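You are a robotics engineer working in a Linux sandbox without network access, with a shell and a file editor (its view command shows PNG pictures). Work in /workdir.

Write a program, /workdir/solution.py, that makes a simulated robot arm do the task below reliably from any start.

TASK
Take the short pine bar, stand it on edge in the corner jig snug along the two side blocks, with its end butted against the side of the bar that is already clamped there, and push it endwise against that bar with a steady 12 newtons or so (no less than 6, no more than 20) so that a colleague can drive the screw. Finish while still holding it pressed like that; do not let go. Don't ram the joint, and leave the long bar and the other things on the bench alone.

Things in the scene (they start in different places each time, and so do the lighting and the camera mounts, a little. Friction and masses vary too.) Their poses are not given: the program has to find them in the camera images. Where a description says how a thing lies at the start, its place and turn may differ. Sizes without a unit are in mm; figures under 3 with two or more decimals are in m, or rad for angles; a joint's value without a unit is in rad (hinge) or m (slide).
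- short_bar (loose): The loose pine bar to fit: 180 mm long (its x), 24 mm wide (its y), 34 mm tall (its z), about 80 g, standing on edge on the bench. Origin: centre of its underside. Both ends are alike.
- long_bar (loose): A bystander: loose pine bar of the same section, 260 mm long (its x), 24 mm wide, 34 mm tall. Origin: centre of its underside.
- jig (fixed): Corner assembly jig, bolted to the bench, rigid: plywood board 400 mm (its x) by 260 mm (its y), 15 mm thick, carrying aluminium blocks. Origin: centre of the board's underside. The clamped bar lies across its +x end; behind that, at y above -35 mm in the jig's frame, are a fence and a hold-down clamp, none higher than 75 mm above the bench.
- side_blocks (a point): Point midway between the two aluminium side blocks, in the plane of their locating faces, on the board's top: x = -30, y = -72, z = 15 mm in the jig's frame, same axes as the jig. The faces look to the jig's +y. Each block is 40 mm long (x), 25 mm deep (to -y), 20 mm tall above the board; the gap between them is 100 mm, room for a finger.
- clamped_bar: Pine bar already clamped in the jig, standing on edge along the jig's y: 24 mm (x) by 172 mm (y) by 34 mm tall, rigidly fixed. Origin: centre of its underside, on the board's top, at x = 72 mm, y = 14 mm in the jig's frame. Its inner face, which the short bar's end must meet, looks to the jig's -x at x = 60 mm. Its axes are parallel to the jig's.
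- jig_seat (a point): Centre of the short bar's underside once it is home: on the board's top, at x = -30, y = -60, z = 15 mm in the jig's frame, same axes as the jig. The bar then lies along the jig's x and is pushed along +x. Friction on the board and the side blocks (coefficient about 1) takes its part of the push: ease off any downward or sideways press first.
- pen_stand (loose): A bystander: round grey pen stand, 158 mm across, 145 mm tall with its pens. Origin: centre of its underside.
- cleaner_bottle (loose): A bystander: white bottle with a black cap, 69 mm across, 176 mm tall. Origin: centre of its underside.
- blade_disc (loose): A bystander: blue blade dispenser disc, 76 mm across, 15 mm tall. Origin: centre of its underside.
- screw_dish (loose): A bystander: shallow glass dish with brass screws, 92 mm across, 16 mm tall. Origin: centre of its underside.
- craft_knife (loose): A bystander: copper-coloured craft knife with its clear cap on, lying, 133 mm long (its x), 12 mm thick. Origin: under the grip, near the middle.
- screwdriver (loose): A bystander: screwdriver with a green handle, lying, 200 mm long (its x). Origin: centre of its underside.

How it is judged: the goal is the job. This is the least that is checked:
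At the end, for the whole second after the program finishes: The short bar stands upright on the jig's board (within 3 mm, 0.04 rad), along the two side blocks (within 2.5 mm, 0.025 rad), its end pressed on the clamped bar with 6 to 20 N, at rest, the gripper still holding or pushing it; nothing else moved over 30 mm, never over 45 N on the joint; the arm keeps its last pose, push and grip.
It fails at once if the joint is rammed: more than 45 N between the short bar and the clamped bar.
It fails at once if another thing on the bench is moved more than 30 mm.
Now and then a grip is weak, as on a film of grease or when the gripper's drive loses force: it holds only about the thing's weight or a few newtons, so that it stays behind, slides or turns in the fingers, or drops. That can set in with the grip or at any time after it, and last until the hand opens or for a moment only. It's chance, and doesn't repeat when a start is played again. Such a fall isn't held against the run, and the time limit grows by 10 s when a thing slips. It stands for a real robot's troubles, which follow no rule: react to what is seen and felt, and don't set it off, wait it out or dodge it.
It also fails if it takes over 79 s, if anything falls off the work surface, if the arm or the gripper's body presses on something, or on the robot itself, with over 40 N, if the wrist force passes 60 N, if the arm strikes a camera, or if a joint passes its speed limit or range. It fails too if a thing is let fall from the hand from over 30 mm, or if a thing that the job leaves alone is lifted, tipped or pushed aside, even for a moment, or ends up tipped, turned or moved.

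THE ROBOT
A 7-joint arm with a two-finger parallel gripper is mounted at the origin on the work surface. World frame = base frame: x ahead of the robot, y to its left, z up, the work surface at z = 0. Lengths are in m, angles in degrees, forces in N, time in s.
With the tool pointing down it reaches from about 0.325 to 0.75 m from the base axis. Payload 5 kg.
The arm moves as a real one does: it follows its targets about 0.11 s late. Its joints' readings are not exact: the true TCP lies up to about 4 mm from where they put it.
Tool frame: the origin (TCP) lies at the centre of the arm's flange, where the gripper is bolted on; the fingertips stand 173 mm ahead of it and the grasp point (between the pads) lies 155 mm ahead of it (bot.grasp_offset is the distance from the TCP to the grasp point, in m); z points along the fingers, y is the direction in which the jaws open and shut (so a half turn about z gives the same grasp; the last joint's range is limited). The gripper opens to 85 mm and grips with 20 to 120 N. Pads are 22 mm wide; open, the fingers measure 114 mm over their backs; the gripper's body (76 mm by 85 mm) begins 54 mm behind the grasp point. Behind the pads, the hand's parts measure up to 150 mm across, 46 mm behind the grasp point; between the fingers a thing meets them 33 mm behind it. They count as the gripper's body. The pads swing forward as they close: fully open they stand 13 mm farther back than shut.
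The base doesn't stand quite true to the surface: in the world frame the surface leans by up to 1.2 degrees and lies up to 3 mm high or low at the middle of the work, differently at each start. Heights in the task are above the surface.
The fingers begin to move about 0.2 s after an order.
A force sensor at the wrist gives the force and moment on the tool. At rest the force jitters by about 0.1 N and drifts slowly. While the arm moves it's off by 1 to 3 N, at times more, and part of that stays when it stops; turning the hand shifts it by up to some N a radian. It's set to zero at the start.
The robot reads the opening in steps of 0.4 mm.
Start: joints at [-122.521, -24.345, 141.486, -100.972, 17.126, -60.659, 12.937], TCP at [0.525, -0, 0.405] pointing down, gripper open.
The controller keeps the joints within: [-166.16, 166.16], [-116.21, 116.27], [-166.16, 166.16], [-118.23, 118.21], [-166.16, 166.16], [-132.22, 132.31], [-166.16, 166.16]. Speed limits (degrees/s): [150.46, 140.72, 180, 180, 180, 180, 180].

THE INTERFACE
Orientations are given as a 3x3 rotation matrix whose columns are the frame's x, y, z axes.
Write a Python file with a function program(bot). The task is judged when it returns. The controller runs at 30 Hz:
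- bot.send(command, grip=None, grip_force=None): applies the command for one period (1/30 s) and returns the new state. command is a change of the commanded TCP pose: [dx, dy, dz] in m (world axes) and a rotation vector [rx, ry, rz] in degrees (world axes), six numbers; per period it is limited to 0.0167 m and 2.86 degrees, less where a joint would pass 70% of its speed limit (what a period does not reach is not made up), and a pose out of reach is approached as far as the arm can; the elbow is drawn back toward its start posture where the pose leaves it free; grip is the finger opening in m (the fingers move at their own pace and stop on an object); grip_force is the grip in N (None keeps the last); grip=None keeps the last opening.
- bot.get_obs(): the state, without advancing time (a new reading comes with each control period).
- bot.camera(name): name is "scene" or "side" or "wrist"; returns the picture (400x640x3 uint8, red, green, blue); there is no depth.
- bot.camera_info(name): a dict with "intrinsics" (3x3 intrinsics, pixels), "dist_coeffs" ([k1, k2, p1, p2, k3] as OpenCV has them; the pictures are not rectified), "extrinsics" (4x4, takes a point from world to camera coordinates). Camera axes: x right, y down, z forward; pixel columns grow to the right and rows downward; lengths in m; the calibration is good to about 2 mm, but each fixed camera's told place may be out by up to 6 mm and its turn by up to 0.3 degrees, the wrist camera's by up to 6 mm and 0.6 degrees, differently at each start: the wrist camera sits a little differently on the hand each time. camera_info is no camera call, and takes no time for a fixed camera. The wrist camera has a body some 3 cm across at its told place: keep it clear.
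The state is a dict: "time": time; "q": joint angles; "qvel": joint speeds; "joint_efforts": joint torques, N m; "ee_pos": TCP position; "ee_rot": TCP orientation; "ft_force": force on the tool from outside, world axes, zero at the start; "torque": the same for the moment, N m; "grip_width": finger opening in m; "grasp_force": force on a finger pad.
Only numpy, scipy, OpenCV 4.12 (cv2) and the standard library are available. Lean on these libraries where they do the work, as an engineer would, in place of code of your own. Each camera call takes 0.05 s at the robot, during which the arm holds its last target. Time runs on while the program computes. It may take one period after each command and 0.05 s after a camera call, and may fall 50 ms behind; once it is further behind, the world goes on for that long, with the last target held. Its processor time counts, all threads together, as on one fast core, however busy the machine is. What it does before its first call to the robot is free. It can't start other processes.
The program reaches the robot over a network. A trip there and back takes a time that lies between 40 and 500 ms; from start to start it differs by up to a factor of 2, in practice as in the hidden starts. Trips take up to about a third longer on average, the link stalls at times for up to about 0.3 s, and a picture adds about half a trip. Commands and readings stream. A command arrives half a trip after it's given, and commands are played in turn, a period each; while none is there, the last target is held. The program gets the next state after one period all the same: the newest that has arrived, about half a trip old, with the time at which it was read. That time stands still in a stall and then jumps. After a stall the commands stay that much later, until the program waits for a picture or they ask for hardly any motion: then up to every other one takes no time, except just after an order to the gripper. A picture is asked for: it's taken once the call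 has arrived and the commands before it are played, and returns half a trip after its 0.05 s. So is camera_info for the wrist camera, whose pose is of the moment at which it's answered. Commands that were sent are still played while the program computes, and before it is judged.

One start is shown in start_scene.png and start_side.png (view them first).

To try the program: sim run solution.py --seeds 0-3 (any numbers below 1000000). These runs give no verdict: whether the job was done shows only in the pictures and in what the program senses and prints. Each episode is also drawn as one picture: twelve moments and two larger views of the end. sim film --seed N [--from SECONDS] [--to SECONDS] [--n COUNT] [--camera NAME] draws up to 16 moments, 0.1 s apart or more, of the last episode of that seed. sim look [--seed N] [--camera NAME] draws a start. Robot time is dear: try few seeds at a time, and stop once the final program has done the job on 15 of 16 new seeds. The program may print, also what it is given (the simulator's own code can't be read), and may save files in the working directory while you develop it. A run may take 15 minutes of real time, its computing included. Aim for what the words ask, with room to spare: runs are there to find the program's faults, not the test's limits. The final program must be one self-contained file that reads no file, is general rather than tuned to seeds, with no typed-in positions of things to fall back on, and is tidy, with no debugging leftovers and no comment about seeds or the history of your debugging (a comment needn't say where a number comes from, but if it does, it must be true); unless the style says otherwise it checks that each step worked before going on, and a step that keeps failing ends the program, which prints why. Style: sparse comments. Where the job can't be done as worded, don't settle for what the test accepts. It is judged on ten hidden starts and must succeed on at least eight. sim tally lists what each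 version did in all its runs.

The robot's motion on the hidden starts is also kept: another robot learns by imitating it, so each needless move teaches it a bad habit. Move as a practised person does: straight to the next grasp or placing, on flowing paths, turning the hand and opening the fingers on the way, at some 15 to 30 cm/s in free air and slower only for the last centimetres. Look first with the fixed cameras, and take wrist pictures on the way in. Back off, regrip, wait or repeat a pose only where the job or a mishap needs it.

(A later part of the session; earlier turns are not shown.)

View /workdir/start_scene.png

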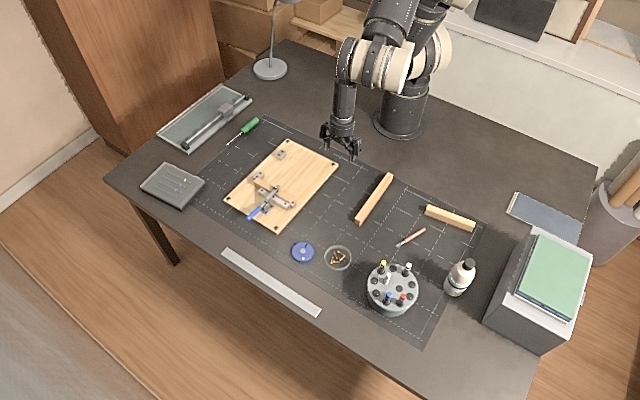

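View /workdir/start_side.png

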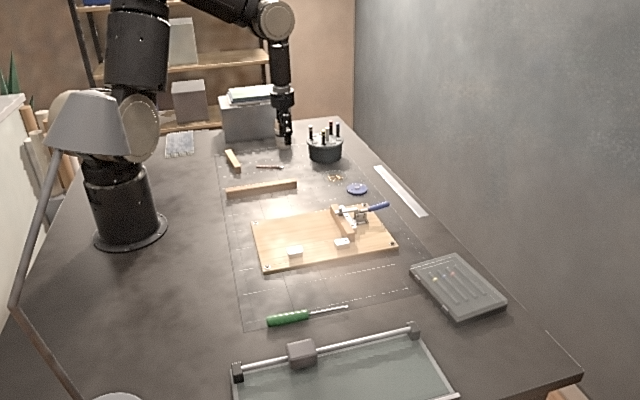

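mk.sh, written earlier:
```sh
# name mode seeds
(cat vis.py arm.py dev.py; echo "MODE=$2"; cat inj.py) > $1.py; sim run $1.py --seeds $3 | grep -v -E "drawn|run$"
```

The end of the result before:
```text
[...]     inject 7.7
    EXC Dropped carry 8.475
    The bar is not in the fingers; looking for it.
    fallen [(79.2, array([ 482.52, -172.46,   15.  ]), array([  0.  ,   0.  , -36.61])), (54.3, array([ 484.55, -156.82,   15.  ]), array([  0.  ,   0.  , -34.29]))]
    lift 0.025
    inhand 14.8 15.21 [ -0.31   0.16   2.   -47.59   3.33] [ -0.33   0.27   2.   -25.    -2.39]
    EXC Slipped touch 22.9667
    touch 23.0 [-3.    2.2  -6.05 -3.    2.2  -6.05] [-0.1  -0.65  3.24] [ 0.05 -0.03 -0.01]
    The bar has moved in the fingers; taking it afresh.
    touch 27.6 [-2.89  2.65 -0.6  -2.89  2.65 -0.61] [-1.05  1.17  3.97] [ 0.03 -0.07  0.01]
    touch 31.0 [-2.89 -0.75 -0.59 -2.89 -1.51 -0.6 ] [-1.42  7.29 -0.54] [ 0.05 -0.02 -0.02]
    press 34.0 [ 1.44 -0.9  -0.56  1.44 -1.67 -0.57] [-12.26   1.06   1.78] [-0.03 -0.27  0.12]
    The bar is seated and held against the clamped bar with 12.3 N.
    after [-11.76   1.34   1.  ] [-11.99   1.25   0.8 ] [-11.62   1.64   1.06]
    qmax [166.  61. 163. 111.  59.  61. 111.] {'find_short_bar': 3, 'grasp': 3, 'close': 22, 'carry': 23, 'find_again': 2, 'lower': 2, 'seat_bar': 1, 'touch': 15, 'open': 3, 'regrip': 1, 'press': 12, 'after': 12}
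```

```bash
cd /workdir; ls; cat vis.py
```

```bash
cd /workdir; cat arm.py
```

```bash
cd /workdir; cat dev.py inj.py mk.sh hv.py lg.py; sim tally | tail -40
```

```text
arm.py
ctl.py
d
dev.py
e1.py
ev.py
exp.py
grab.py
hv.py
i1.py
i2.py
i3.py
i4.py
idn.py
ih.py
ih2.py
inj.py
kin.py
kin2.py
lg.py
looks.txt
lq.py
mk.sh
ov.py
pics
start_scene.png
start_side.png
sw.py
sw2.py
sw3.py
t1.py
t2.py
t3.py
v.py
v2.py
vis.py
"""Fit the short pine bar into the corner jig and hold it pressed against the clamped bar."""
import collections
import itertools

import cv2
import numpy as np
from scipy import fft
from scipy.interpolate import BPoly
from scipy.spatial.transform import Rotation

cv2.setNumThreads(1)

DT = 1 / 30
BAR = np.array([0.180, 0.024, 0.034])
LYING_BAR = BAR[[0, 2, 1]]
LONG_BAR = np.array([0.260, 0.024, 0.034])
BOARD = np.array([0.400, 0.260, 0.015])
SEAT = np.array([-0.030, -0.060, 0.015])
TIP = 0.173
PAD_SWING = 0.013
PAD_WIDTH = 0.022
UP = np.array([0.0, 0.0, 1.0])

# The hand in the frame of the bar it holds: pointing down, fingertips 9 mm above the underside.
HOLD = np.array([[1, 0, 0, 0.004], [0, -1, 0, 0], [0, 0, -1, TIP + 0.009], [0, 0, 0, 1]])
FINGER_GAP = 0.014
GRIP_FORCE = 24.0
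HOVER = np.array([-0.012, 0.022, 0.072])
NEAR = np.array([-0.003, 0.0022, 0.0027])
TURNING_PLACE = np.array([-0.060, 0.005, 0.015])
SAG = 0.001
ELBOW_RADIUS = 0.48
PUSH = 12.5
REST_FORCE = 0.8


class Failure(Exception):
    """The job cannot go on."""


class Dropped(Exception):
    """The fingers are empty."""


class Slipped(Exception):
    """The bar rests on the board, but the fingers do not hold it properly."""


class Bumped(Exception):
    """The hand or the bar met something too early."""


# ---------------------------------------------------------------- geometry

def rot(v):
    return cv2.Rodrigues(np.asarray(v, float))[0]


def rotvec(R):
    return Rotation.from_matrix(R).as_rotvec()


def frame(p=(0, 0, 0), r=(0, 0, 0)):
    T = np.eye(4)
    T[:3, :3] = r if np.ndim(r) == 2 else rot(r)
    T[:3, 3] = p
    return T


def inv(T):
    return frame(-T[:3, :3].T @ T[:3, 3], T[:3, :3].T)


def apply(T, P):
    return np.asarray(P) @ T[:3, :3].T + T[:3, 3]


def heading(T):
    return np.arctan2(T[1, 0], T[0, 0])


def wrap(a):
    return (a + np.pi) % (2 * np.pi) - np.pi


def box(size, base=(0, 0, 0)):
    """Lower and upper corner of a box, given the centre of its underside."""
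    size = np.asarray(size)
    low = base - size * [0.5, 0.5, 0]
    return np.array([low, low + size])


def box_edges(b, eye):
    """Edges seen from eye, as (end, end, whether on the outline, whether on the top)."""
    facing = [eye < b[0], eye > b[1]]
    for k, si, sj in itertools.product(range(3), (0, 1), (0, 1)):
        i, j = [a for a in range(3) if a != k]
        seen = int(facing[si][i]) + int(facing[sj][j])
        if seen:
            ends = b.copy()
            ends[:, i], ends[:, j] = b[si, i], b[sj, j]
            yield ends[0], ends[1], seen == 1, k != 2 and sj == 1


def hidden(b, eye, P, margin=0.0):
    """Whether the box lies between the eye and each point."""
    d = P - eye + 1e-12
    t0, t1 = (b[0] - margin - eye) / d, (b[1] + margin - eye) / d
    enter, leave = np.minimum(t0, t1).max(1), np.maximum(t0, t1).min(1)
    return (enter < leave) & (enter < 0.995) & (leave > 0)


SIDE_BLOCKS = [box((0.040, 0.025, 0.020), (x, -0.0845, 0.015)) for x in (-0.100, 0.040)]
CLAMPED_BAR = box((0.024, 0.172, 0.034), (0.072, 0.014, 0.015))
CLAMP = np.array([[0.050, -0.035, 0.015], [0.250, 0.115, 0.075]])
JIG_SOLIDS = [box(BOARD), CLAMPED_BAR, CLAMP, *SIDE_BLOCKS]


# ---------------------------------------------------------------- vision

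class View:
    def __init__(self, name, image, info, hand=None, opening=None):
        self.name, self.hand, self.opening = name, hand, opening
        self.K, self.dist, self.E = (np.asarray(info[k], float) for k in ("intrinsics", "dist_coeffs", "extrinsics"))
        self.rgb = image.astype(np.float32)
        self.red = np.ascontiguousarray(self.rgb[..., 0])
        self.warm = self.red - self.rgb[..., 2]
        self.tint = np.minimum(400 * self.warm / (cv2.GaussianBlur(self.red, (0, 0), 1.5) + 25), 110)
        self.blurred = {}

    def colour(self, span):
        """The picture smoothed for edges of this half-width, with hue counting for more than brightness."""
        if span not in self.blurred:
            mix = np.array([[0.33, 0.34, 0.33], [2, -2, 0], [0, 1, -1]], np.float32)
            self.blurred[span] = cv2.GaussianBlur(cv2.transform(self.rgb, mix), (0, 0), 0.6 * span)
        return self.blurred[span]

    def project(self, T, P):
        C = apply(T, P)
        xy = C[:, :2] / np.maximum(C[:, 2:], 0.01)
        r2 = np.minimum((xy ** 2).sum(1, keepdims=True), 2.0)
        k1, k2, _, _, k3 = self.dist
        return xy * (1 + r2 * (k1 + r2 * (k2 + r2 * k3))) * self.K[[0, 1], [0, 1]] + self.K[:2, 2]


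def sample(image, uv):
    return cv2.remap(image, uv.astype(np.float32), None, cv2.INTER_LINEAR, borderMode=cv2.BORDER_REPLICATE)


def strongest_step(image, uv, normal, reach, span):
    """Offset along each normal at which the image falls most, and the size of that fall."""
    s = np.arange(-reach - span, reach + span + 0.01, 0.5)
    line = uv[:, None] + s[:, None] * normal[:, None]
    along = normal[:, None, ::-1] * [1, -1]
    profile = sum(sample(image, line + k * along) for k in (-1, 0, 1)) / 3
    n = round(4 * span)
    fall = profile[:, :-n] - profile[:, n:]
    best = fall.argmax(1)
    i, rows = np.clip(best, 1, fall.shape[1] - 2), np.arange(len(uv))
    a, b, c = (fall[rows, i + k] for k in (-1, 0, 1))
    offset = (i + np.clip((a - c) / (2 * (a - 2 * b + c) - 1e-6), -1, 1)) * 0.5 - reach
    return offset, np.where(best == i, b, 0)


class Scene:
    """Poses of the bench, the jig and the bars, fitted to picture edges together with the cameras' errors."""

    SPREAD = {
        "bench": [0.003, 0.010, 0.010],
        "jig": [0.02, 0.02, 0.1],
        "long": [0.02, 0.02, 0.1],
        "bar": [0.02, 0.02, 1e-4, 1e-4, 1e-4, 0.1],
        "scene": [0.004] * 3 + [0.004] * 3,
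        "side": [0.004] * 3 + [0.004] * 3,
        "wrist": [0.0035] * 3 + [0.005] * 3,
        "arm": [0.001] * 3 + [0.0015] * 3,
        "bloom": [0.5, 0.5, 0.3],
    }
    CAMERAS = ["scene", "side", "wrist"]

    def __init__(self):
        ends = np.cumsum([len(s) for s in self.SPREAD.values()])
        self.at = {k: np.arange(e - len(s), e) for (k, s), e in zip(self.SPREAD.items(), ends)}
        self.x = np.zeros(ends[-1])
        self.cov = np.diag(np.concatenate(list(self.SPREAD.values())) ** 2)
        self.bar_guess = np.eye(4)
        self.bar_size = BAR
        self.held = False
        self.tall = []

    def reset(self, key, value=0.0, spread=None):
        i = self.at[key]
        self.x[i] = value
        self.cov[i, :] = self.cov[:, i] = 0
        self.cov[i, i] = np.square(self.SPREAD[key] if spread is None else spread)

    def loosen(self, key, spread):
        i = self.at[key]
        self.cov[i, i] += np.square(spread)

    def place_bar(self, guess, held=False, size=BAR, spread=None):
        """Restart the short bar's estimate from a pose on the bench, or in the hand if held."""
        self.bar_guess, self.held, self.bar_size = guess, held, size
        self.reset("bar", spread=spread)

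    def pose(self, body, x=None, hand=None):
        x = self.x if x is None else x
        if body == "hand":
            return hand @ frame(*x[self.at["arm"]].reshape(2, 3))
        if body == "bench":
            z, roll, pitch = x[self.at["bench"]]
            return frame((0.5, 0, z), (roll, pitch, 0)) @ frame((-0.5, 0, 0))
        v = x[self.at[body]]
        if body == "bar":
            return self.pose("hand" if self.held else "bench", x, hand) @ self.bar_guess @ frame(v[:3], v[3:])
        return self.pose("bench", x) @ frame((v[0], v[1], 0), (0, 0, v[2]))

    def reach(self, body, hand):
        """A body's pose as the arm's joint readings would have it, near the hand pose of the last fit."""
        return hand @ inv(self.pose("hand", hand=hand)) @ self.pose(body)

    def camera(self, view, x=None):
        x = self.x if x is None else x
        E = frame(*x[self.at[view.name]].reshape(2, 3)) @ view.E
        return E @ view.hand @ inv(self.pose("hand", x, view.hand)) if view.name == "wrist" else E

    def to_camera(self, view, body, x=None):
        return self.camera(view, x) @ self.pose(body, x, view.hand)

    def solids(self, view):
        half = view.opening / 2
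        hand = [box((0.026, 0.15, 0.10)), box((0.08, 0.085, 0.46), (0, 0, -0.4))]
        for s in (-1, 1):
            hand += [box((0.026, 0.018, 0.075), (0, s * (half + 0.008), TIP - 0.075)),
                     box((0.040, 0.045, 0.040), (0, s * (half + 0.018), 0.095))]
        return {"jig": JIG_SOLIDS, "long": [box(LONG_BAR)], "bar": [box(self.bar_size)], "hand": hand}

    def edge_points(self, view, body, b):
        """Points along a box's unhidden edges: place, pixel, outward normal, edge number, on outline, on top."""
        T = self.to_camera(view, body)
        rows = [np.zeros((0, 9))]
        for k, (p, q, outline, top) in enumerate(box_edges(b, inv(T)[:3, 3])):
            pixels = np.linalg.norm(np.diff(view.project(T, [p, q]), axis=0))
            if (outline or top) and pixels > 5:
                n = int(np.clip(pixels / 4, 3, 30))
                t = np.linspace(min(0.3, 3 / pixels), 1 - min(0.3, 3 / pixels), n)[:, None]
                rows.append(np.hstack([p + t * (q - p), np.tile([*(q - p) / 100, k, outline, top], (n, 1))]))
        rows = np.vstack(rows)
        P, edge, outline, top = rows[:, :3], rows[:, 6].astype(int), rows[:, 7] > 0, rows[:, 8] > 0
        uv = view.project(T, P)
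        normal = (view.project(T, P + rows[:, 3:6]) - uv)[:, ::-1] * [1, -1]
        normal /= np.linalg.norm(normal, axis=1, keepdims=True) + 1e-12
        inside = b.mean(0) + top[:, None] * UP * (b[1, 2] - b[0, 2]) / 2
        normal *= np.sign(((uv - view.project(T, inside)) * normal).sum(1))[:, None]
        keep = ((uv > 4) & (uv < np.array(view.red.shape[::-1]) - 5)).all(1)
        for other, boxes in self.solids(view).items():
            To = inv(self.to_camera(view, other))
            Q = apply(To @ T, P)
            for solid in boxes:
                if other != body or (solid != b).any():
                    keep &= ~hidden(solid, To[:3, 3], Q, 0.0 if other == body else 0.002)
        return [a[keep] for a in (P, uv, normal, edge, outline, top)]

    def match_wood(self, view, body, reach):
        """Far off, seek the outline by its colour; close up, every edge by its brightness."""
        b = self.solids(view)[body][0]
        P, uv, normal, edge, outline, top = self.edge_points(view, body, b)
        if not len(P):
            return []
        if reach > 3:
            offset, fall = strongest_step(view.tint, uv, normal, reach, 2)
            good, sigma, bloom = outline & (fall > 18), 1.0, 0.0
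            offset -= 0.7
        else:
            offset, fall = strongest_step(view.red, uv, normal, reach, 1)
            # Across a narrow side face, the top and bottom edges can be taken for each other.
            twin = P.copy()
            twin[:, 2] = np.where(top, b[0, 2], b[1, 2])
            across = ((view.project(self.to_camera(view, body), twin) - uv) * normal).sum(1)
            alone = (outline & top) | (abs(across) < 1) | ((abs(across) > 2.5) & (abs(offset) < abs(offset - across)))
            good, sigma, bloom = alone & (fall > 14), 0.4, 1.0
        sigma = (sigma if view.name == "wrist" else 1.2) * np.sqrt(np.maximum(np.bincount(edge)[edge] / 3, 1))
        return [(view, body, P[good], (uv + offset[:, None] * normal)[good], normal[good], sigma[good], bloom)]

    def match_block(self, view, b, reach):
        P, uv, normal, edge, _, top = self.edge_points(view, "jig", b)
        if not len(P):
            return []
        offset, fall = strongest_step(-view.warm, uv, normal, reach, 2)
        good = top & (fall > 12)
        sigma = np.sqrt(np.maximum(np.bincount(edge)[edge] / 3, 1))
        return [(view, "jig", P[good], (uv + offset[:, None] * normal)[good], normal[good], sigma[good], 0.0)]

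    def match(self, view, bodies, reach):
        if view.name != "wrist" and reach > 3:
            reach = max(4, reach // 3)
        found = [m for body in bodies for m in self.match_wood(view, body, reach)]
        if view.name == "wrist" and "jig" in bodies and (reach <= 8 or self.held):
            found += [m for b in SIDE_BLOCKS for m in self.match_block(view, b, reach)]
        return found

    def match_pads(self, view):
        """Find the open fingertips, which tell how the wrist camera sits on the hand."""
        T = self.to_camera(view, "hand")
        t = np.linspace(0, 1, 8)[:, None]
        w, h, z = view.opening / 2, PAD_WIDTH / 2, TIP - PAD_SWING
        P, inner = [], []
        for s in (-1, 1):
            for p, q, into in [((0.5 * h, w, z), (-0.4 * h, w, z), (0, 1, 0)),
                               ((h, w + 0.001, z - 0.004), (h, w + 0.006, z - 0.004), (-1, 0, 0)),
                               ((-h, w, z - 0.008), (-h, w, z - 0.022), (1, 0, 0))]:
                P.append((p + t * np.subtract(q, p)) * [1, s, 1])
                inner.append(P[-1] + np.multiply(into, [1e-3, s * 1e-3, 0]))
        P = np.array(P)
        uv = view.project(T, P.reshape(-1, 3)).reshape(6, 8, 2)
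        normal = np.gradient(uv, axis=1)[..., ::-1] * [1, -1]
        normal /= np.linalg.norm(normal, axis=2, keepdims=True)
        P, uv, normal = P.reshape(-1, 3), uv.reshape(-1, 2), normal.reshape(-1, 2)
        normal *= np.sign(((uv - view.project(T, np.concatenate(inner))) * normal).sum(1))[:, None]
        dark = -60 * np.log(cv2.GaussianBlur(view.red, (0, 0), 0.7) + 20)
        shifts = np.mgrid[-26:27, -26:27].reshape(2, -1).T[:, None]
        best = (-np.inf, None)
        for scale in np.linspace(0.94, 1.06, 9):
            tried = uv.mean(0) + (uv - uv.mean(0)) * scale + shifts
            score = np.clip(sample(dark, tried - 1.5 * normal) - sample(dark, tried + 1.5 * normal), -10, 25).sum(1)
            if score.max() > best[0]:
                best = score.max(), tried[score.argmax()]
        offset, fall = strongest_step(-view.red, best[1], normal, 3, 1)
        good = fall > 8
        return [(view, "hand", P[good], (best[1] + offset[:, None] * normal)[good], normal[good],
                 np.full(good.sum(), 1.5), 0.0)]

    def residual(self, m, x):
        view, body, P, uv, normal, sigma, bloom = m
        gap = ((view.project(self.to_camera(view, body, x), P) - uv) * normal).sum(1)
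        return gap + bloom * x[self.at["bloom"][self.CAMERAS.index(view.name)]]

    def jacobian(self, m, r):
        view, body = m[:2]
        J = np.zeros((len(r), len(self.x)))
        keys = {view.name, "bloom"} | (set() if body == "hand" else {body, "bench", "arm"})
        for i in np.concatenate([self.at[k] for k in keys]):
            x = self.x.copy()
            x[i] += 1e-6
            J[:, i] = (self.residual(m, x) - r) / 1e-6
        return J

    def fit(self, stages, bodies, fixed=()):
        """Each stage names the views to use and how many pixels away an edge is looked for."""
        self.reset("arm")
        prior, information = self.x.copy(), np.linalg.inv(self.cov)
        for views, reach in stages:
            matches = [m for v in views for m in self.match(v, bodies, reach)] + list(fixed)
            r0 = [self.residual(m, self.x) for m in matches]
            if not matches:
                return
            J = np.vstack([self.jacobian(m, r) for m, r in zip(matches, r0)])
            r0, sigma = np.concatenate(r0), np.concatenate([m[5] for m in matches])
            dx = np.zeros_like(prior)
            for scale in np.geomspace(reach, max(0.8, reach / 8), 6):
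                weight = 1 / (sigma * (1 + ((r0 + J @ dx) / (2 * scale)) ** 2)) ** 2
                H = J.T @ (weight[:, None] * J) + information
                dx = np.linalg.solve(H, information @ (prior - self.x) - J.T @ (weight * r0))
            self.x += dx
        self.cov = np.linalg.inv(H)

    def clearance(self, P):
        """Least distance from the points to the jig, the long bar and the tall bystanders."""
        gaps = []
        for body, boxes in (("jig", JIG_SOLIDS), ("long", [box(LONG_BAR)])):
            Q = apply(inv(self.pose(body)), P)
            gaps += [np.linalg.norm(Q - np.clip(Q, *b), axis=1).min() for b in boxes]
        for centre, radius, height in self.tall:
            gaps.append(np.maximum(np.linalg.norm(P[:, :2] - centre, axis=1) - radius, P[:, 2] - height).min())
        return min(gaps)


CELL = 0.005
GRID = np.mgrid[:144, :240].transpose(1, 2, 0) * CELL + [0.14, -0.59]
YAWS = np.radians(np.arange(0, 180, 3))


def top_view(scene, view, image, height):
    P = np.dstack([GRID, np.full(GRID.shape[:2], height)]).reshape(-1, 3)
    return sample(image, view.project(scene.to_camera(view, "bench"), P).reshape(GRID.shape))


def rectangle(pose, length, width):
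    local = (GRID - pose[:2]) @ rot((0, 0, pose[2]))[:2, :2]
    return np.clip((np.array([length, width]) / 2 - abs(local)).min(-1) / CELL + 0.5, 0, 1).astype(np.float32)


class Template:
    """A rectangle of wood with a bare rim, to be sought at every place and turn in a top view."""

    def __init__(self, size, rim, rim_weight):
        middle = GRID[len(GRID) // 2, len(GRID[0]) // 2]
        self.spectra = []
        for yaw in YAWS:
            inner, outer = (rectangle((*middle, yaw), *s) for s in (size, np.add(size, rim)))
            self.spectra.append(fft.rfft2(fft.ifftshift(inner - rim_weight * (outer - inner)) / inner.sum()))

    def find(self, plan):
        """Best score, at most 1, and its pose (x, y, yaw)."""
        score = fft.irfft2(fft.rfft2(plan) * np.array(self.spectra))
        k, i, j = np.unravel_index(score.argmax(), score.shape)
        return score[k, i, j], np.append(GRID[i, j], YAWS[k])


BOARD_TEMPLATE = Template(BOARD[:2], (0.04, 0.04), 1.0)
LONG_TEMPLATE = Template((LONG_BAR[0], 0.028), (0.03, 0.04), 0.15)
BAR_TEMPLATE = Template((BAR[0], 0.028), (0.03, 0.04), 0.15)


def wood_plan(scene, view, height):
    """Top view in which wood is near 1 and the bench near 0."""
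    warm = top_view(scene, view, view.warm, height)
    bench, wood = np.percentile(warm, [45, 93])
    return np.clip(((warm - bench) / (wood - bench) - 0.25) / 0.5, 0, 1).astype(np.float32)


def find_jig(scene, view):
    plan = wood_plan(scene, view, BOARD[2])
    score, pose = BOARD_TEMPLATE.find(plan)
    if score < 0.55:
        raise Failure("the jig is not to be seen")
    # The blue clamp handle marks the +x end.
    blue = np.maximum(-top_view(scene, view, view.warm, 0.06), 0)
    axis = np.array([np.cos(pose[2]), np.sin(pose[2]), 0])
    ahead, behind = ((blue * rectangle(pose + s * 0.17 * axis, 0.16, 0.14)).sum() for s in (1, -1))
    pose[2] = wrap(pose[2] + np.pi * (behind > ahead))
    return pose


def find_tall_things(scene, view, jig):
    """Likely places of the grey pen stand and the white bottle, as (centre, radius with a margin, height)."""
    def blobs(plan, radius):
        sigma = radius / CELL / 2
        near, far = (cv2.GaussianBlur(plan, (0, 0), k * sigma) for k in (1, 2))
        score = near - far
        peaks = (score == cv2.dilate(score, np.ones((15, 15)))) & (score > 0.6 * score[:, 20:-5].max())
        return GRID[peaks]

    tint, light = top_view(scene, view, view.tint, 0.07), top_view(scene, view, view.red, 0.07)
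    free = 1 - rectangle(jig, *BOARD[:2] + 0.1)
    to_hand = inv(scene.pose("hand", hand=view.hand))
    P = apply(to_hand, np.dstack([GRID, np.full(GRID.shape[:2], 0.07)]).reshape(-1, 3))
    eye = (to_hand @ inv(scene.camera(view)))[:3, 3]
    free *= ~hidden(box((0.16, 0.16, 0.6), (0, 0, TIP - 0.6)), eye, P).reshape(free.shape)
    free *= top_view(scene, view, view.rgb[..., 1], 0.07) < light + 12
    grey = np.clip(np.percentile(tint, 25) - tint, 0, 20) * (tint > -40) * free
    white = np.maximum(light - np.median(light), 0) * (tint > 0) * (tint < 85) * free
    return [(p, 0.099, 0.145) for p in blobs(grey, 0.079)] + [(p, 0.055, 0.176) for p in blobs(white, 0.035)]


def find_bars(scene, view, jig):
    """Both readings of which bar is which, as (short, long), the likelier first."""
    plan = wood_plan(scene, view, BAR[2] * 0.6) * (1 - rectangle(jig, *BOARD[:2] + 0.02))

    def without(pose):
        return plan * (1 - rectangle(pose, LONG_BAR[0] + 0.01, 0.05))

    _, long_bar = LONG_TEMPLATE.find(plan)
    score, short_bar = BAR_TEMPLATE.find(without(long_bar))
    if score < 0.4:
        raise Failure("the two loose bars are not to be seen")
    return [(short_bar, long_bar), (BAR_TEMPLATE.find(without(short_bar))[1], short_bar)]


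def survey(views, reading=0):
    scene = Scene()
    overhead, _, wrist = views
    jig = find_jig(scene, overhead)
    short_bar, long_bar = find_bars(scene, overhead, jig)[reading]
    scene.reset("jig", jig)
    scene.reset("long", long_bar)
    scene.place_bar(frame((*short_bar[:2], 0), (0, 0, short_bar[2])))
    stages = [(views[:1], 12), (views[:2], 16), (views, 24), (views, 8), (views, 3), (views, 3)]
    scene.fit(stages, ["jig", "long", "bar"], scene.match_pads(wrist))
    scene.tall = find_tall_things(scene, overhead, jig)
    return scene


def ends_show(scene, view):
    """Whether there is wood that stops at both places where the short bar should end."""
    x = np.outer([-1, 1], np.linspace(0.085, 0.097, 13))
    P = np.stack([x, 0 * x, 0 * x + BAR[2]], -1).reshape(-1, 3)
    uv = view.project(scene.to_camera(view, "bar"), P).reshape(2, -1, 2)
    return sample(view.tint, uv)[:, 0].min() > 50 and np.ptp(sample(view.red, uv), axis=1).min() > 20


def frames(p, pitch, yaw):
    T = np.tile(np.eye(4), (len(p), 1, 1))
    T[:, :3, :3] = Rotation.from_euler("yz", np.stack([pitch, yaw], 1)).as_matrix()
    T[:, :3, 3] = p
    return T


def top_face_contrast(view, T, size, span, rear=-0.45):
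    """For each bar pose T in camera axes, how plainly the edges of its top face show."""
    along, across = np.linspace(rear, 0.47, 10 if rear < -0.4 else 24), np.linspace(-0.3, 0.3, 3)
    ends = (0.5, -0.5) if rear < -0.4 else (0.5,)
    edges = [[(t, s, 1) for t in along] for s in (-0.5, 0.5)] + [[(s, t, 1) for t in across] for s in ends]
    total = 0
    for edge in edges:
        C = (np.array(edge) * size) @ T[:, :3, :3].transpose(0, 2, 1) + T[:, None, :3, 3]
        uv = view.project(np.eye(4), C.reshape(-1, 3)).reshape(len(T), -1, 2)
        normal = (uv[:, -1:] - uv[:, :1])[..., ::-1] * [1, -1]
        normal *= span / (np.linalg.norm(normal, axis=2, keepdims=True) + 1e-9)
        step = sample(view.colour(span), uv + normal) - sample(view.colour(span), uv - normal)
        total += ((step ** 2).sum(2) ** 0.25).mean(1) * (1 if len(edge) > 3 else 0.5)
    return total


def search(score, low, high, count, spans):
    """Best score and parameters within the bounds: a random scatter, then ever finer ones about the leaders."""
    rng = np.random.default_rng(0)
    X = rng.uniform(low, high, (count, len(low)))
    spread = np.subtract(high, low) / count ** (1 / 3)
    for span in spans:
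        scores = score(X, span)
        leaders = X[np.argsort(-scores)[:40]]
        X = np.vstack([leaders, np.clip(np.repeat(leaders, 12, 0) + rng.normal(0, spread, (480, len(low))), low, high)])
        spread *= 0.6
    return scores.max(), leaders[0]


def bar_in_fingers(scene, view, hold):
    """How the bar has slid and turned between the pads, as a pose in its own former frame; None if it has not."""
    T = scene.to_camera(view, "hand") @ inv(hold)
    pads = frame((hold[0, 3], 0, 0.02))

    def poses(X):
        return pads @ frames(X[:, :3], X[:, 3], X[:, 4]) @ inv(pads)

    def score(X, span):
        return top_face_contrast(view, T @ poses(X), BAR - (0, 0.0009, 0), span, rear=-0.25)

    play = np.array([0.002, 0.001, 0.002, 0.025, 0.008])
    still, _ = search(score, -play, play, 200, (1.5, 1, 1))
    moved, X = search(score, [-0.03, -0.001, -0.022, -0.6, -0.008], [0.02, 0.001, 0.002, 0.6, 0.008], 2500,
                      (2.5, 2, 1.5, 1, 1, 1))
    print('inhand',round(float(still),2),round(float(moved),2),X*1000,_*1000)
    if moved > 1.1 * still:
        return poses(X[None])[0]
    # A straight slide changes the picture little, and its apparent turn means nothing.
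    return frame((X[0], 0, X[2])) if moved > 1.02 * still and X[2] < -0.0035 else None


def find_fallen_bar(scene, views, near):
    """Pose and section (on edge, or lying on its side) of the bar where it came to rest."""
    bench = scene.pose("bench")
    heights = LONG_BAR[2] * (rectangle(scene.x[scene.at["long"]], *LONG_BAR[:2]) > 0.5)
    for b in JIG_SOLIDS:
        centre = apply(inv(bench) @ scene.pose("jig"), b.mean(0))
        size = (b[1] - b[0])[:2]
        heights = np.maximum(heights, b[1, 2] * (rectangle((*centre[:2], scene.x[scene.at["jig"]][2]), *size) > 0.5))
    heights = heights.astype(np.float32)
    along, slopes = np.linspace(-0.087, 0.087, 19, dtype=np.float32), np.linspace(-0.4, 0.4, 41, dtype=np.float32)

    def poses(X):
        axis = np.stack([np.cos(X[:, 2]), np.sin(X[:, 2])], 1)
        cells = (X[:, None, :2] + along[:, None] * axis[:, None] - GRID[0, 0]) / CELL
        under = cv2.remap(heights, cells[..., ::-1].astype(np.float32), None, cv2.INTER_NEAREST)
        middle = np.stack([(under - m * along).max(1) + 1e-4 * abs(m) for m in slopes], 1)
        return frames(np.column_stack([X[:, :2], middle.min(1)]), -np.arctan(slopes[middle.argmin(1)]), X[:, 2])

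    found = []
    for size in (BAR, LYING_BAR):
        def score(X, span):
            total, T = 0, poses(X)
            for view in views:
                wrist = view.name == "wrist"
                C = scene.to_camera(view, "bench") @ T
                total += top_face_contrast(view, C, size, span if wrist else max(1, span / 3)) * (2 if wrist else 1)
                if wrist:
                    top = C[:, None, :3] @ np.array([(x, 0, size[2], 1) for x in along[1::4]])[:, :, None]
                    uv = view.project(np.eye(4), top.reshape(-1, 3)).reshape(len(T), -1, 2)
                    wood = (sample(view.tint, uv) > 50).mean(1)
            return total * (1 + wood) / 2

        reach = np.array([0.13, 0.13, 1.2])
        value, X = search(score, near - reach, near + reach, 16000, (5, 4, 3, 2, 1.5, 1, 1, 1))
        found.append((value, poses(X[None])[0], size))
    print('fallen',[(round(float(f[0]),1),f[1][:3,3]*1000,np.degrees(rotvec(f[1][:3,:3]))) for f in found])
    return max(found, key=lambda f: f[0])
```

```text


# ---------------------------------------------------------------- motion

def ease(length, speed, blend):
    """Progress from 0 to 1, period by period. The long tail keeps the arm from overshooting."""
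    t = np.linspace(0, 1, round(blend / DT) + 2)[1:-1]
    v = np.convolve(np.ones(int(length / speed / DT) + 1), t * (1 - t) ** 2.5)
    return np.cumsum(v) / v.sum()


def plan(start, goal, speed=0.27, blend=0.8, top=None):
    """Poses from start to goal: in a straight line, or arching over the height top."""
    shift = (goal - start)[:3, 3]
    turn = rotvec(goal[:3, :3] @ start[:3, :3].T)
    rise = fall = np.zeros(3)
    if top is not None:
        rise, fall = UP * max(top - start[2, 3], 0), UP * min(goal[2, 3] - top, 0)
    shift = shift - rise - fall
    up, down = (ease(abs(v[2]), 0.2, 0.7) for v in (rise, fall))
    across = ease(max(np.linalg.norm(shift), np.linalg.norm(turn) * speed / 1.1), speed, blend)
    leave = np.searchsorted(up * rise[2], rise[2] - 0.025)
    sink = leave + np.searchsorted(across, 1 - 0.06 / max(np.linalg.norm(shift), 0.06))
    n = max(leave + len(across), sink + len(down) if fall.any() else 0, len(up) if rise.any() else 0)
    a, b, c = (np.pad(s, (k, n), constant_values=(0, 1))[:n] for s, k in ((up, 0), (across, leave), (down, sink)))
    P = start[:3, 3] + np.outer(a, rise) + np.outer(b, shift) + np.outer(c, fall)
    # Bow away from the base, where the elbow would reach its limit.
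    radius, bow = np.linalg.norm(P[:, :2], axis=1), 4 * b * (1 - b)
    lack = (min(ELBOW_RADIUS, radius[0], radius[-1]) - radius) / np.maximum(bow, 0.2)
    P[:, :2] *= (1 + max(lack.max(), 0) * bow / radius)[:, None]
    return [frame(p, rot(s * turn) @ start[:3, :3]) for p, s in zip(P, b)]


def elbow_must_swap(arm, goal):
    """Whether the first joint would run out of range at the goal, with the elbow on its present side."""
    radius, bearing = np.hypot(*goal[:2, 3]), np.degrees(np.arctan2(goal[1, 3], goal[0, 3]))
    return arm.obs["q"][1] < 0 and bearing < -39.5 + 80 * (radius - 0.555)


def plan_elbow_swap(start, goal):
    """A high arch near the base: the upper arm passes through the upright and leans to the other side."""
    a, b = (np.array([np.hypot(*T[:2, 3]), np.arctan2(T[1, 3], T[0, 3]), T[2, 3]]) for T in (start, goal))
    knots = [a, a + 0.15 * UP, a + 0.3 * UP, (0.36, -0.3, 0.68), (0.36, -0.85, 0.68), (0.45, -1.45, 0.66), b + 0.15 * UP, b]
    radius, bearing, z = BPoly(np.array(knots)[:, None], [0, 1])(np.linspace(0, 1, 200)).T
    P = np.stack([radius * np.cos(bearing), radius * np.sin(bearing), z], 1)
    arc = np.append(0, np.cumsum(np.linalg.norm(np.diff(P, axis=0), axis=1)))
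    turn = rotvec(goal[:3, :3] @ start[:3, :3].T)
    return [frame([np.interp(s * arc[-1], arc, c) for c in P.T], rot(s * turn) @ start[:3, :3])
            for s in ease(arc[-1], 0.27, 0.8)]


class Arm:
    def __init__(self, bot):
        self.bot = bot
        self.obs = bot.get_obs()
        self.target = self.hand
        self.stale = 0
        self.lens = dict(bot.camera_info("wrist"))
        self.mount = self.lens["extrinsics"] @ self.hand

    @property
    def hand(self):
        return frame(self.obs["ee_pos"], self.obs["ee_rot"])

    @property
    def force(self):
        return np.asarray(self.obs["ft_force"])

    @property
    def opening(self):
        return self.obs["grip_width"]

    @property
    def empty(self):
        return self.opening < BAR[1] - 0.006

    def step(self, target=None, grip=None):
        target = self.target if target is None else target
        turn = np.degrees(rotvec(target[:3, :3] @ self.target[:3, :3].T))
        obs = self.bot.send([*(target - self.target)[:3, 3], *turn], grip=grip, grip_force=GRIP_FORCE)
        self.stale = 0 if obs["time"] > self.obs["time"] else self.stale + 1
        self.obs, self.target = obs, target

    def wait_for(self, done, seconds, grip=None):
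        for _ in range(round(seconds / DT)):
            self.step(grip=grip)
            if done():
                return True
        return False

    def follow(self, path, grip=None, holding=False, limit=15.0):
        """Run through the poses, but stop if the bar is lost or the force changes by more than limit."""
        rest = self.force if limit < 10 else 0.0
        for k, pose in enumerate(path):
            before = self.target
            self.step(pose, grip)
            if holding and self.empty:
                lost_at = self.hand
                self.brake(before)
                raise Dropped(lost_at)
            if np.linalg.norm(self.force - rest) > limit and k > 12:
                met_at = self.hand
                self.follow(plan(self.target, frame(UP * 0.015) @ met_at, blend=0.3), limit=np.inf)
                raise Bumped(met_at)

    def brake(self, before):
        shift = (self.target - before)[:3, 3]
        for k in np.linspace(1, 0, 9)[1:] ** 2:
            self.step(frame(k * shift) @ self.target)

    def look(self, name):
        image = self.bot.camera(name)
        self.obs = self.bot.get_obs()
        if name != "wrist":
            return View(name, image, self.bot.camera_info(name), self.hand, self.opening)
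        return View(name, image, dict(self.lens, extrinsics=self.mount @ inv(self.hand)), self.hand, self.opening)

    def check_arrival(self):
        """Whether the arm is at its target. If a joint limit held it back, its pose becomes the target."""
        def arrived():
            error = inv(self.target) @ self.hand
            return np.linalg.norm(error[:3, 3]) < 0.003 and np.linalg.norm(rotvec(error[:3, :3])) < 0.008

        if arrived() or self.wait_for(arrived, 0.8):
            return True
        self.target = self.hand
        return False

    def look_from(self, path, grip=None, holding=False):
        """Follow the path and take a wrist picture at its end."""
        for _ in range(3):
            self.follow(path, grip, holding)
            view = self.look("wrist")
            if self.check_arrival():
                return view
            path = plan(self.target, path[-1], speed=0.15)
        raise Failure("the arm cannot reach the work")


# ---------------------------------------------------------------- seating by touch

class Seating:
    """Feels the held bar into the seat. Positions and forces are in the seat's frame."""

    END = 0.085
    TOUCH = 2.0
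    CLEAR = 0.0004
    GAIN = np.array([0.14e-3, 0.10e-3, 0.035e-3])
    WANTED = np.array([-PUSH, REST_FORCE, REST_FORCE])

    def __init__(self, arm, seat, hold):
        self.arm, self.seat, self.hold = arm, seat, hold
        self.ends = self.ends_of(arm.target)
        self.felt = np.full(3, np.inf)
        self.recent = collections.deque(maxlen=3)
        self.zero = np.zeros(6)
        for _ in range(3):
            self.step()
        self.zero = np.mean(self.recent, axis=0)

    def ends_of(self, hand):
        """The front and rear end of the bar's underside, each measured from its place when home."""
        home = np.array([[self.END, 0, 0], [-self.END, 0, 0]])
        return apply(inv(self.seat) @ hand @ inv(self.hold), home) - home

    def step(self, velocity=0.0):
        arm = self.arm
        if arm.stale < 2:
            self.ends += velocity * DT
        slope = (self.ends[0] - self.ends[1]) / (2 * self.END)
        arm.step(self.seat @ frame(self.ends.mean(0), (0, -slope[2], slope[1])) @ self.hold)
        if arm.empty:
            raise Dropped(arm.hand)
        lever = (arm.hand @ inv(self.hold) - arm.hand)[:3, 3]
        moment = arm.obs["torque"] - np.cross(lever, arm.force)
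        self.recent.append(np.append(arm.force @ self.seat[:3, :3], moment @ self.seat[:3, :3]))
        self.force, self.moment = (np.mean(list(self.recent)[-2:], axis=0) - self.zero).reshape(2, 3)

    def give_way(self):
        return np.clip(self.GAIN * (self.force - self.WANTED), -0.002, 0.002)

    def touch(self, axis, speed):
        """Move each end of the bar along -axis until it touches, then ease off."""
        contact = np.full(2, np.nan)
        while np.isnan(contact).any():
            free = np.isnan(contact)
            velocity = np.zeros((2, 3))
            velocity[free, axis] = -speed
            if axis == 1:
                velocity[:, 2] = max(self.give_way()[2], 0)
            self.step(velocity)
            tipping = (self.moment[2] if axis == 1 else -self.moment[1]) / self.END
            load = (self.force[axis] + np.array([tipping, -tipping])) / 2
            fresh = free & (load > self.TOUCH + (abs(self.force[2]) / 2 if axis == 1 else 0))
            actual = self.ends_of(self.arm.hand)[:, axis]
            contact[fresh] = actual[fresh]
            if fresh.any() and free.all():
                self.ends[:, axis] += (actual - self.ends[:, axis]).mean()
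            if self.ends[:, axis].min() < -0.006:
                raise Slipped
        self.felt[axis] = contact.mean()
        for _ in range(round(1.0 / DT)):
            velocity = np.zeros((2, 3))
            velocity[:, axis] = np.clip((contact + self.CLEAR - self.ends[:, axis]) / DT, -0.003, 0.003)
            self.step(velocity)
            if abs(velocity).max() < 1e-4 and self.force[2] < 2 * self.TOUCH:
                break

    def press(self):
        """Slide up to the clamped bar and push until the force stays at PUSH, the bar just resting otherwise."""
        contact, errors = None, collections.deque(maxlen=18)
        for _ in range(round(15 / DT)):
            gap = np.maximum(self.ends_of(self.arm.hand).mean(0) - self.felt - 0.0001, 0)
            velocity = self.give_way() - gap * (self.force < self.WANTED)
            if contact is None:
                velocity[0], velocity[2] = 0.003, max(velocity[2], 0)
            self.step(velocity)
            push, drag, x = -self.force[0], abs(self.force[1:]).sum(), self.ends[:, 0].mean()
            if contact is None and push > min(2.5 + drag, 8):
                contact = x
            if x > (0.010 if contact is None else contact + (0.002 if push < 7 else 0.0035)):
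                raise Slipped
            errors.append(self.force - self.WANTED)
            if len(errors) == errors.maxlen and (np.abs(errors).max(0) < [1.8, 2, 2]).all():
                if x < -0.010:
                    raise Failure("the bar is stuck short of the clamped bar")
                return push
        raise Slipped


# ---------------------------------------------------------------- the job

class Job:
    def __init__(self, bot):
        self.arm = Arm(bot)
        self.start_views = [self.arm.look(name) for name in Scene.CAMERAS]
        self.scene = survey(self.start_views)
        self.hold = HOLD
        self.seat = None

    def facing(self, bar):
        """The bar's pose with that end forward which asks least turning, within the last joint's range."""
        arm = self.arm
        now, last = heading(arm.target), heading(self.scene.pose("jig"))
        swing = np.arctan2(bar[1, 3], bar[0, 3]) - np.arctan2(arm.target[1, 3], arm.target[0, 3])

        def cost(T):
            turn = wrap(heading(T) - now)
            joint = arm.obs["q"][6] + np.degrees(swing - turn)
            return abs(turn) + abs(wrap(heading(T) - last)) + 10 * (abs(joint) > 150)

        return min((bar, bar @ frame(r=(0, 0, np.pi))), key=cost)

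    def find_short_bar(self):
        for reading in range(2):
            if reading:
                self.scene = survey(self.start_views, reading)
            above = self.facing(self.scene.pose("bar")) @ frame(UP * 0.10) @ HOLD
            view = self.arm.look_from(plan(self.arm.target, above), grip=BAR[1] + FINGER_GAP)
            self.scene.fit([([view], reach) for reach in (20, 8, 3, 3)], ["bar", "long"])
            if ends_show(self.scene, view):
                return self.scene.reach("bar", view.hand)
        raise Failure("neither loose bar has the short bar's length")

    def find_again(self, lost):
        """Look for the bar about the pose where it was last known."""
        arm, scene = self.arm, self.scene
        near = np.append(lost[:2, 3], heading(lost))
        for _ in range(3):
            above = frame((*near[:2], 0.13), (0, 0, near[2])) @ HOLD
            wrist = arm.look_from(plan(arm.target, above, top=above[2, 3]), grip=0.085)
            views = [arm.look("scene"), arm.look("side"), wrist]
            scene.reset("arm")
            plainness, bar, size = find_fallen_bar(scene, views, near)
            centred = np.linalg.norm(bar[:2, 3] - near[:2]) < 0.06
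            if plainness > 58 and centred:
                return scene.pose("bench") @ bar, size
            near[:2] = bar[:2, 3]
        raise Failure("the fallen bar is not to be found")

    def stand_up(self, bar):
        """The bench is too slippery for it, so lay the bar on the board and roll it on edge with a fingertip."""
        arm = self.arm
        width, opening = LYING_BAR[1], 0.060
        self.grasp(bar, width)
        place = self.scene.pose("jig") @ frame(TURNING_PLACE)
        arm.follow(self.arch(place @ frame(UP * 0.03) @ self.hold), holding=True)
        arm.check_arrival()
        arm.follow(plan(arm.target, place @ frame(UP * 0.004) @ self.hold, blend=0.7), holding=True)
        self.open(opening)

        def hand_at(y, z):
            """The hand with its pushing fingertip at y beyond the pivoting edge and z above it."""
            length = TIP - PAD_SWING * (opening / 0.085) ** 2
            return place @ frame((0, width / 2 + y + opening / 2, z + length), HOLD[:3, :3])

        arm.follow(plan(arm.target, hand_at(-width + 0.002, 0.014), speed=0.04, blend=0.5))
        progress = ease(0.05, 0.04, 0.4)
        angle, up_face = np.radians(72) * progress, 0.014 + 0.006 * progress
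        y = 0.002 - width * np.cos(angle) + up_face * np.sin(angle)
        z = width * np.sin(angle) + up_face * np.cos(angle)
        arm.follow([hand_at(*tip) for tip in zip(y, z)])
        return place @ frame((0, (width + BAR[1]) / 2, 0))

    def recover(self, hand):
        """Find the bar that left the hand, and see that it stands on edge."""
        bar = hand @ inv(self.hold)
        for _ in range(3):
            bar, size = self.find_again(bar)
            if size is BAR:
                return bar
            bar = self.stand_up(bar)
        raise Failure("the fallen bar will not stand on edge")

    def grasp(self, bar, width=BAR[1]):
        """Come down on the bar near its middle, where the fingers have room, and close."""
        arm, bar = self.arm, self.facing(bar)
        opening = width + FINGER_GAP
        outline = [(0, 0), (0.008, 0), (0.015, 0.015)]
        fingers = np.array([(x, side * (opening / 2 + y), TIP - z)
                            for x in (-0.012, 0.012) for side in (-1, 1) for y, z in outline])
        holds = [frame((x, 0, z)) @ HOLD for z in (0, 0.008) for x in (0, -0.008, 0.008, -0.016, 0.016, -0.028)]
        self.hold = max(holds, key=lambda hold: min(self.scene.clearance(apply(bar @ hold, fingers)), 0.004))
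        goal = bar @ self.hold
        height = (arm.target - goal)[2, 3]
        aside = plan(arm.target, frame(UP * height) @ goal, blend=0.5)
        down = np.pad(ease(height, 0.2, 1.0)[:-4], (max(len(aside) - 18, 0), 0))
        arm.follow([frame(-UP * height * s) @ aside[min(k, len(aside) - 1)] for k, s in enumerate(down)], opening)
        self.close(goal, width)

    def close(self, goal, width=BAR[1]):
        """Close gently and begin to rise at once, so as not to bear down on the bar."""
        arm = self.arm
        for opening in np.linspace(width + 0.004, width - 0.004, 6):
            arm.step(goal, opening)
        for k in range(round(1.2 / DT)):
            arm.step(frame(UP * 0.0001 * min(k, 12)) @ goal, grip=0.0)
            if arm.obs["grasp_force"] > GRIP_FORCE / 3 or arm.empty:
                break
        if abs(arm.opening - width) > 0.004:
            raise Dropped(arm.hand)
        self.hold = frame(UP * ((arm.hand - goal)[2, 3] + SAG)) @ self.hold

    def open(self, opening):
        if not self.arm.wait_for(lambda: self.arm.opening > opening - 0.008, 1.5, grip=opening):
            raise Failure("the fingers do not open")

    def arch(self, goal):
        """The lowest arch to the goal that keeps the held bar clear of everything."""
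        start = self.arm.target
        underside = apply(inv(self.hold), list(itertools.product(np.linspace(-0.09, 0.09, 10), (-0.014, 0.014), (0,))))
        for lift in (0.0, 0.025, 0.05, 0.12):
            path = plan(start, goal, top=max(goal[2, 3], start[2, 3] + 0.05) + lift)
            under_way = [T for T in path[::2] if np.linalg.norm((T - start)[:2, 3]) > 0.005] + [goal]
            if self.scene.clearance(np.vstack([apply(T, underside) for T in under_way])) > 0.008:
                break
        print('lift',lift)
        return path

    def carry(self):
        """Bring the bar above the seat, and look there."""
        arm = self.arm
        seat = self.scene.pose("jig") @ frame(SEAT)
        goal = seat @ frame(HOVER) @ self.hold
        path = plan_elbow_swap(arm.target, goal) if elbow_must_swap(arm, seat) else self.arch(goal)
        return arm.look_from(path, holding=True)

    def lower(self, view):
        """Measure the jig and the bar in the fingers, and bring the bar to just short of the seat."""
        arm, scene = self.arm, self.scene
        scene.place_bar(inv(self.hold), held=True)
        scene.loosen("jig", (0.003, 0.002, 0.003))
        scene.fit([([view], reach) for reach in (22, 8, 3, 3)], ["jig"])
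        self.seat = scene.reach("jig", view.hand) @ frame(SEAT)
        slip = bar_in_fingers(scene, view, self.hold)
        near = NEAR
        if slip is not None:
            self.hold, near = inv(slip) @ self.hold, NEAR + (-0.004, 0.002, 0.005)
        try:
            arm.follow(plan(arm.target, self.seat @ frame(near) @ self.hold, 0.11, 1.0), holding=True, limit=5)
        except Bumped as bump:
            height = (inv(self.seat) @ bump.args[0] @ inv(self.hold))[2, 3]
            self.hold = frame(UP * max(height - 0.002, 0)) @ self.hold
            arm.follow(plan(arm.target, self.seat @ frame(NEAR + (-0.004, 0.002, 0.004)) @ self.hold), holding=True)
            return False
        return slip is None

    def regrip(self):
        """Let the bar rest on the board and take it afresh."""
        arm = self.arm
        x, y, _ = (inv(self.seat) @ arm.hand @ inv(self.hold))[:3, 3]
        bar = self.seat @ frame((min(x, 0), max(y, 0), 0))
        self.open(BAR[1] + FINGER_GAP)
        self.hold = HOLD
        arm.follow(plan(arm.target, bar @ HOLD, speed=0.05, blend=0.6))
        self.close(bar @ HOLD)
        clear = bar @ frame((0, 0.0005, 0.002)) @ self.hold
        arm.follow(plan(arm.target, clear, blend=0.6), holding=True)

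    def seat_bar(self, sure):
        for _ in range(4):
            try:
                seating = Seating(self.arm, self.seat, self.hold)
                seating.touch(2, 0.0015)
                if sure:
                    seating.touch(1, 0.002)
                    return seating.press()
            except Slipped:
                pass
            print("The bar has moved in the fingers; taking it afresh.")
            self.regrip()
            sure = True
        raise Failure("the bar keeps slipping in the fingers")

    def run(self):
        bar, lost_at = self.find_short_bar(), None
        for _ in range(4):
            try:
                self.grasp(bar if lost_at is None else self.recover(lost_at))
                return self.seat_bar(self.lower(self.carry()))
            except Dropped as drop:
                print("The bar is not in the fingers; looking for it.")
                lost_at = drop.args[0]
        raise Failure("the bar keeps falling from the fingers")


def program(bot):
    try:
        print(f"The bar is seated and held against the clamped bar with {Job(bot).run():.1f} N.")
    except Failure as reason:
        print(f"Stopped: {reason}.")
    except Bumped:
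        print("Stopped: the hand met an obstacle.")
```

```text

import pickle,os,traceback
np.set_printoptions(precision=2,suppress=True,linewidth=200,legacy='1.25')
_p=program;LOG=[];PICS=[];JOB=[];TAG=['']
def _wrap(cls,name):
    f=getattr(cls,name)
    def g(self,*a,**k):
        old=TAG[0];TAG[0]=name
        if cls is Job: JOB[:]=[self]
        try: return f(self,*a,**k)
        except (Dropped,Slipped,Bumped) as e:
            if not hasattr(e,'seen'): print('EXC',type(e).__name__,name,self.arm.obs['time']);e.seen=1
            raise
        finally:
            TAG[0]=old
            if cls is Seating: print(name,f"{self.arm.obs['time']:.1f}",(self.ends*1000).ravel(),self.force,self.moment)
    setattr(cls,name,g)
for n in [n for n in Job.__dict__ if not n.startswith('_') and n!='facing']: _wrap(Job,n)
for n in ('touch','press'): _wrap(Seating,n)
_s=Arm.step
def step(self,target=None,grip=None):
    _s(self,target,grip);LOG.append((TAG[0],self.obs,self.target))
Arm.step=step
_l=Arm.look
def look(self,n):
    v=_l(self,n);PICS.append((v.name,v.rgb.astype('u1'),dict(intrinsics=v.K,dist_coeffs=v.dist,extrinsics=v.E),v.hand,v.opening,TAG[0]));return v
Arm.look=look
def program(bot):
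    k=int.from_bytes(os.urandom(2),'big');print('log',k)
    try:
        _p(bot)
        arm=JOB[0].arm;TAG[0]='after';F=[]
        for i in range(33): arm.step();F.append(arm.force@JOB[0].scene.pose('jig')[:3,:3])
        print('after',F[0],np.min(F,0),np.max(F,0));arm.look('wrist')
    except Exception: traceback.print_exc(limit=-2,file=__import__('sys').stdout)
    finally:
        j=JOB[0]
        q=np.array([l[1]['q'] for l in LOG]);print('qmax',abs(q).max(0).round(),{t:round(max(np.linalg.norm(l[1]['ft_force']) for l in LOG if l[0]==t)) for t in dict.fromkeys(l[0] for l in LOG)})
        pickle.dump((LOG+[j.scene.pose('jig')],PICS,dict(j.scene.__dict__),j.hold),open(f'/workdir/d/e{k}.pkl','wb'))

_done=[]
def once(k):
    if k in _done: return False
    _done.append(k);return True
if MODE[0]=='slip':
    _g=Job.grasp
    def g(self,bar,*a):
        if once('s'):
            bar=self.facing(bar)@frame((MODE[1],0,.02+MODE[2]),(0,MODE[3],0))@frame((0,0,-.02))
        _g(self,bar,*a)
    Job.grasp=g
    _lw=Job.lower
    def lw(self,view):
        return _lw(self,view)
    Job.lower=lw
if MODE[0]=='drop':
    _st=Arm.step;cnt=[0]
    def st(self,target=None,grip=None):
        if TAG[0]==MODE[2]:
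            cnt[0]+=1
            if cnt[0]==MODE[1]: grip=0.028;print('inject',self.obs['time'])
            if cnt[0]==MODE[1]+MODE[3]: grip=0.0
        _st(self,target,grip)
    Arm.step=st
# name mode seeds
(cat vis.py arm.py dev.py; echo "MODE=$2"; cat inj.py) > $1.py; sim run $1.py --seeds $3 | grep -v -E "drawn|run$"
import sys
from t1 import *
out=[]
for k in sys.argv[1:]:
    log,pics,sd,hold=pickle.load(open(f'd/e{k}.pkl','rb'))
    sc=Scene();sc.__dict__.update(sd);g=[l[2] for l in log[:-1] if l[0]=='close'][0];row=[]
    print(k,g[:3,3]*1000,np.degrees(heading(g)),[((apply(inv(g),[*t[0],0])[:2]*1000).round().tolist(),t[2]) for t in sc.tall if np.linalg.norm(t[0]-g[:2,3])<.3],hold[:3,3]*1000)
    for i in (0,3,4):
        v=View(*pics[i][:5]);im=pics[i][1].copy()
        if i<4:
          for c,r,h in sc.tall:
            a=np.linspace(0,6.28,40)
            for z in (0,.08):
              for u in v.project(sc.camera(v),np.stack([c[0]+(r-.02)*np.cos(a),c[1]+(r-.02)*np.sin(a),0*a+z],1)): cv2.circle(im,tuple(int(x) for x in u),1,(255,0,0))
        row.append(im[...,::-1])
    out.append(np.hstack(row))
cv2.imwrite('pics/a.png',np.vstack(out))
import pickle,sys,numpy as np
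from vis import *
np.set_printoptions(precision=2,suppress=True,linewidth=220,floatmode='fixed',sign=' ')
log,pics=pickle.load(open(sys.argv[1],'rb'))[:2]
R=np.eye(3)
if isinstance(log[-1],np.ndarray): R=log.pop()[:3,:3]
st=int(sys.argv[2])
for i,(tag,o,T) in enumerate(log):
    if i%st==0 and float(sys.argv[3])<o['time']<float(sys.argv[4]):
        H=frame(o['ee_pos'],o['ee_rot']);F=o['ft_force'];M=o['torque']-np.cross(H[:3,2]*.165,F)
        print(f"{tag:7}{o['time']:6.2f}",R.T@T[:3,3]*1000,R.T@(H-T)[:3,3]*1000,'F',R.T@F,'M',R.T@M,f"{o['grip_width']*1000:.1f} {o['grasp_force']:.0f}",np.degrees(rotvec(H[:3,:3]@T[:3,:3].T)))
versions 1-2: 14 runs
version 3, e1.py: 3 runs, on seeds 1-3; peak wrist force 37 N, highest fall 0 mm, largest shift of a thing to be left alone 0 mm
version 4, e1.py: 3 runs, on seeds 1-3; peak wrist force 46 N, highest fall 0 mm, largest shift of a thing to be left alone 0 mm
version 5, e1.py: 4 runs, on seeds 2,5-6,11; peak wrist force 41 N, highest fall 0 mm, largest shift of a thing to be left alone 0 mm
version 6, e1.py: 4 runs, on seeds 2,5,12-13; peak wrist force 21 N, highest fall 0 mm, largest shift of a thing to be left alone 0 mm
version 7, e1.py: 4 runs, on seeds 108,112,116-117; peak wrist force 23 N, highest fall 0 mm, largest shift of a thing to be left alone 0 mm
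version 8, i1.py: 1 runs, on seeds 14; peak wrist force 62 N, highest fall 0 mm, largest shift of a thing to be left alone 0 mm
version 9, i2.py: 1 runs, on seeds 117; peak wrist force 19 N, highest fall 0 mm, largest shift of a thing to be left alone 0 mm
version 10, i3.py: 2 runs, on seeds 15-16; peak wrist force 24 N, highest fall 70 mm, largest shift of a thing to be left alone 0 mm
version 11, i1.py: 1 runs, on seeds 14; peak wrist force 20 N, highest fall 0 mm, largest shift of a thing to be left alone 0 mm
version 12, i3.py: 2 runs, on seeds 15-16; peak wrist force 28 N, highest fall 42 mm, largest shift of a thing to be left alone 8 mm
version 13, i3.py: 2 runs, on seeds 15-16; peak wrist force 31 N, highest fall 46 mm, largest shift of a thing to be left alone 15 mm
version 14, i4.py: 2 runs, on seeds 17-18; peak wrist force 21 N, highest fall 55 mm, largest shift of a thing to be left alone 0 mm
The program as it stands hasn't run.
```

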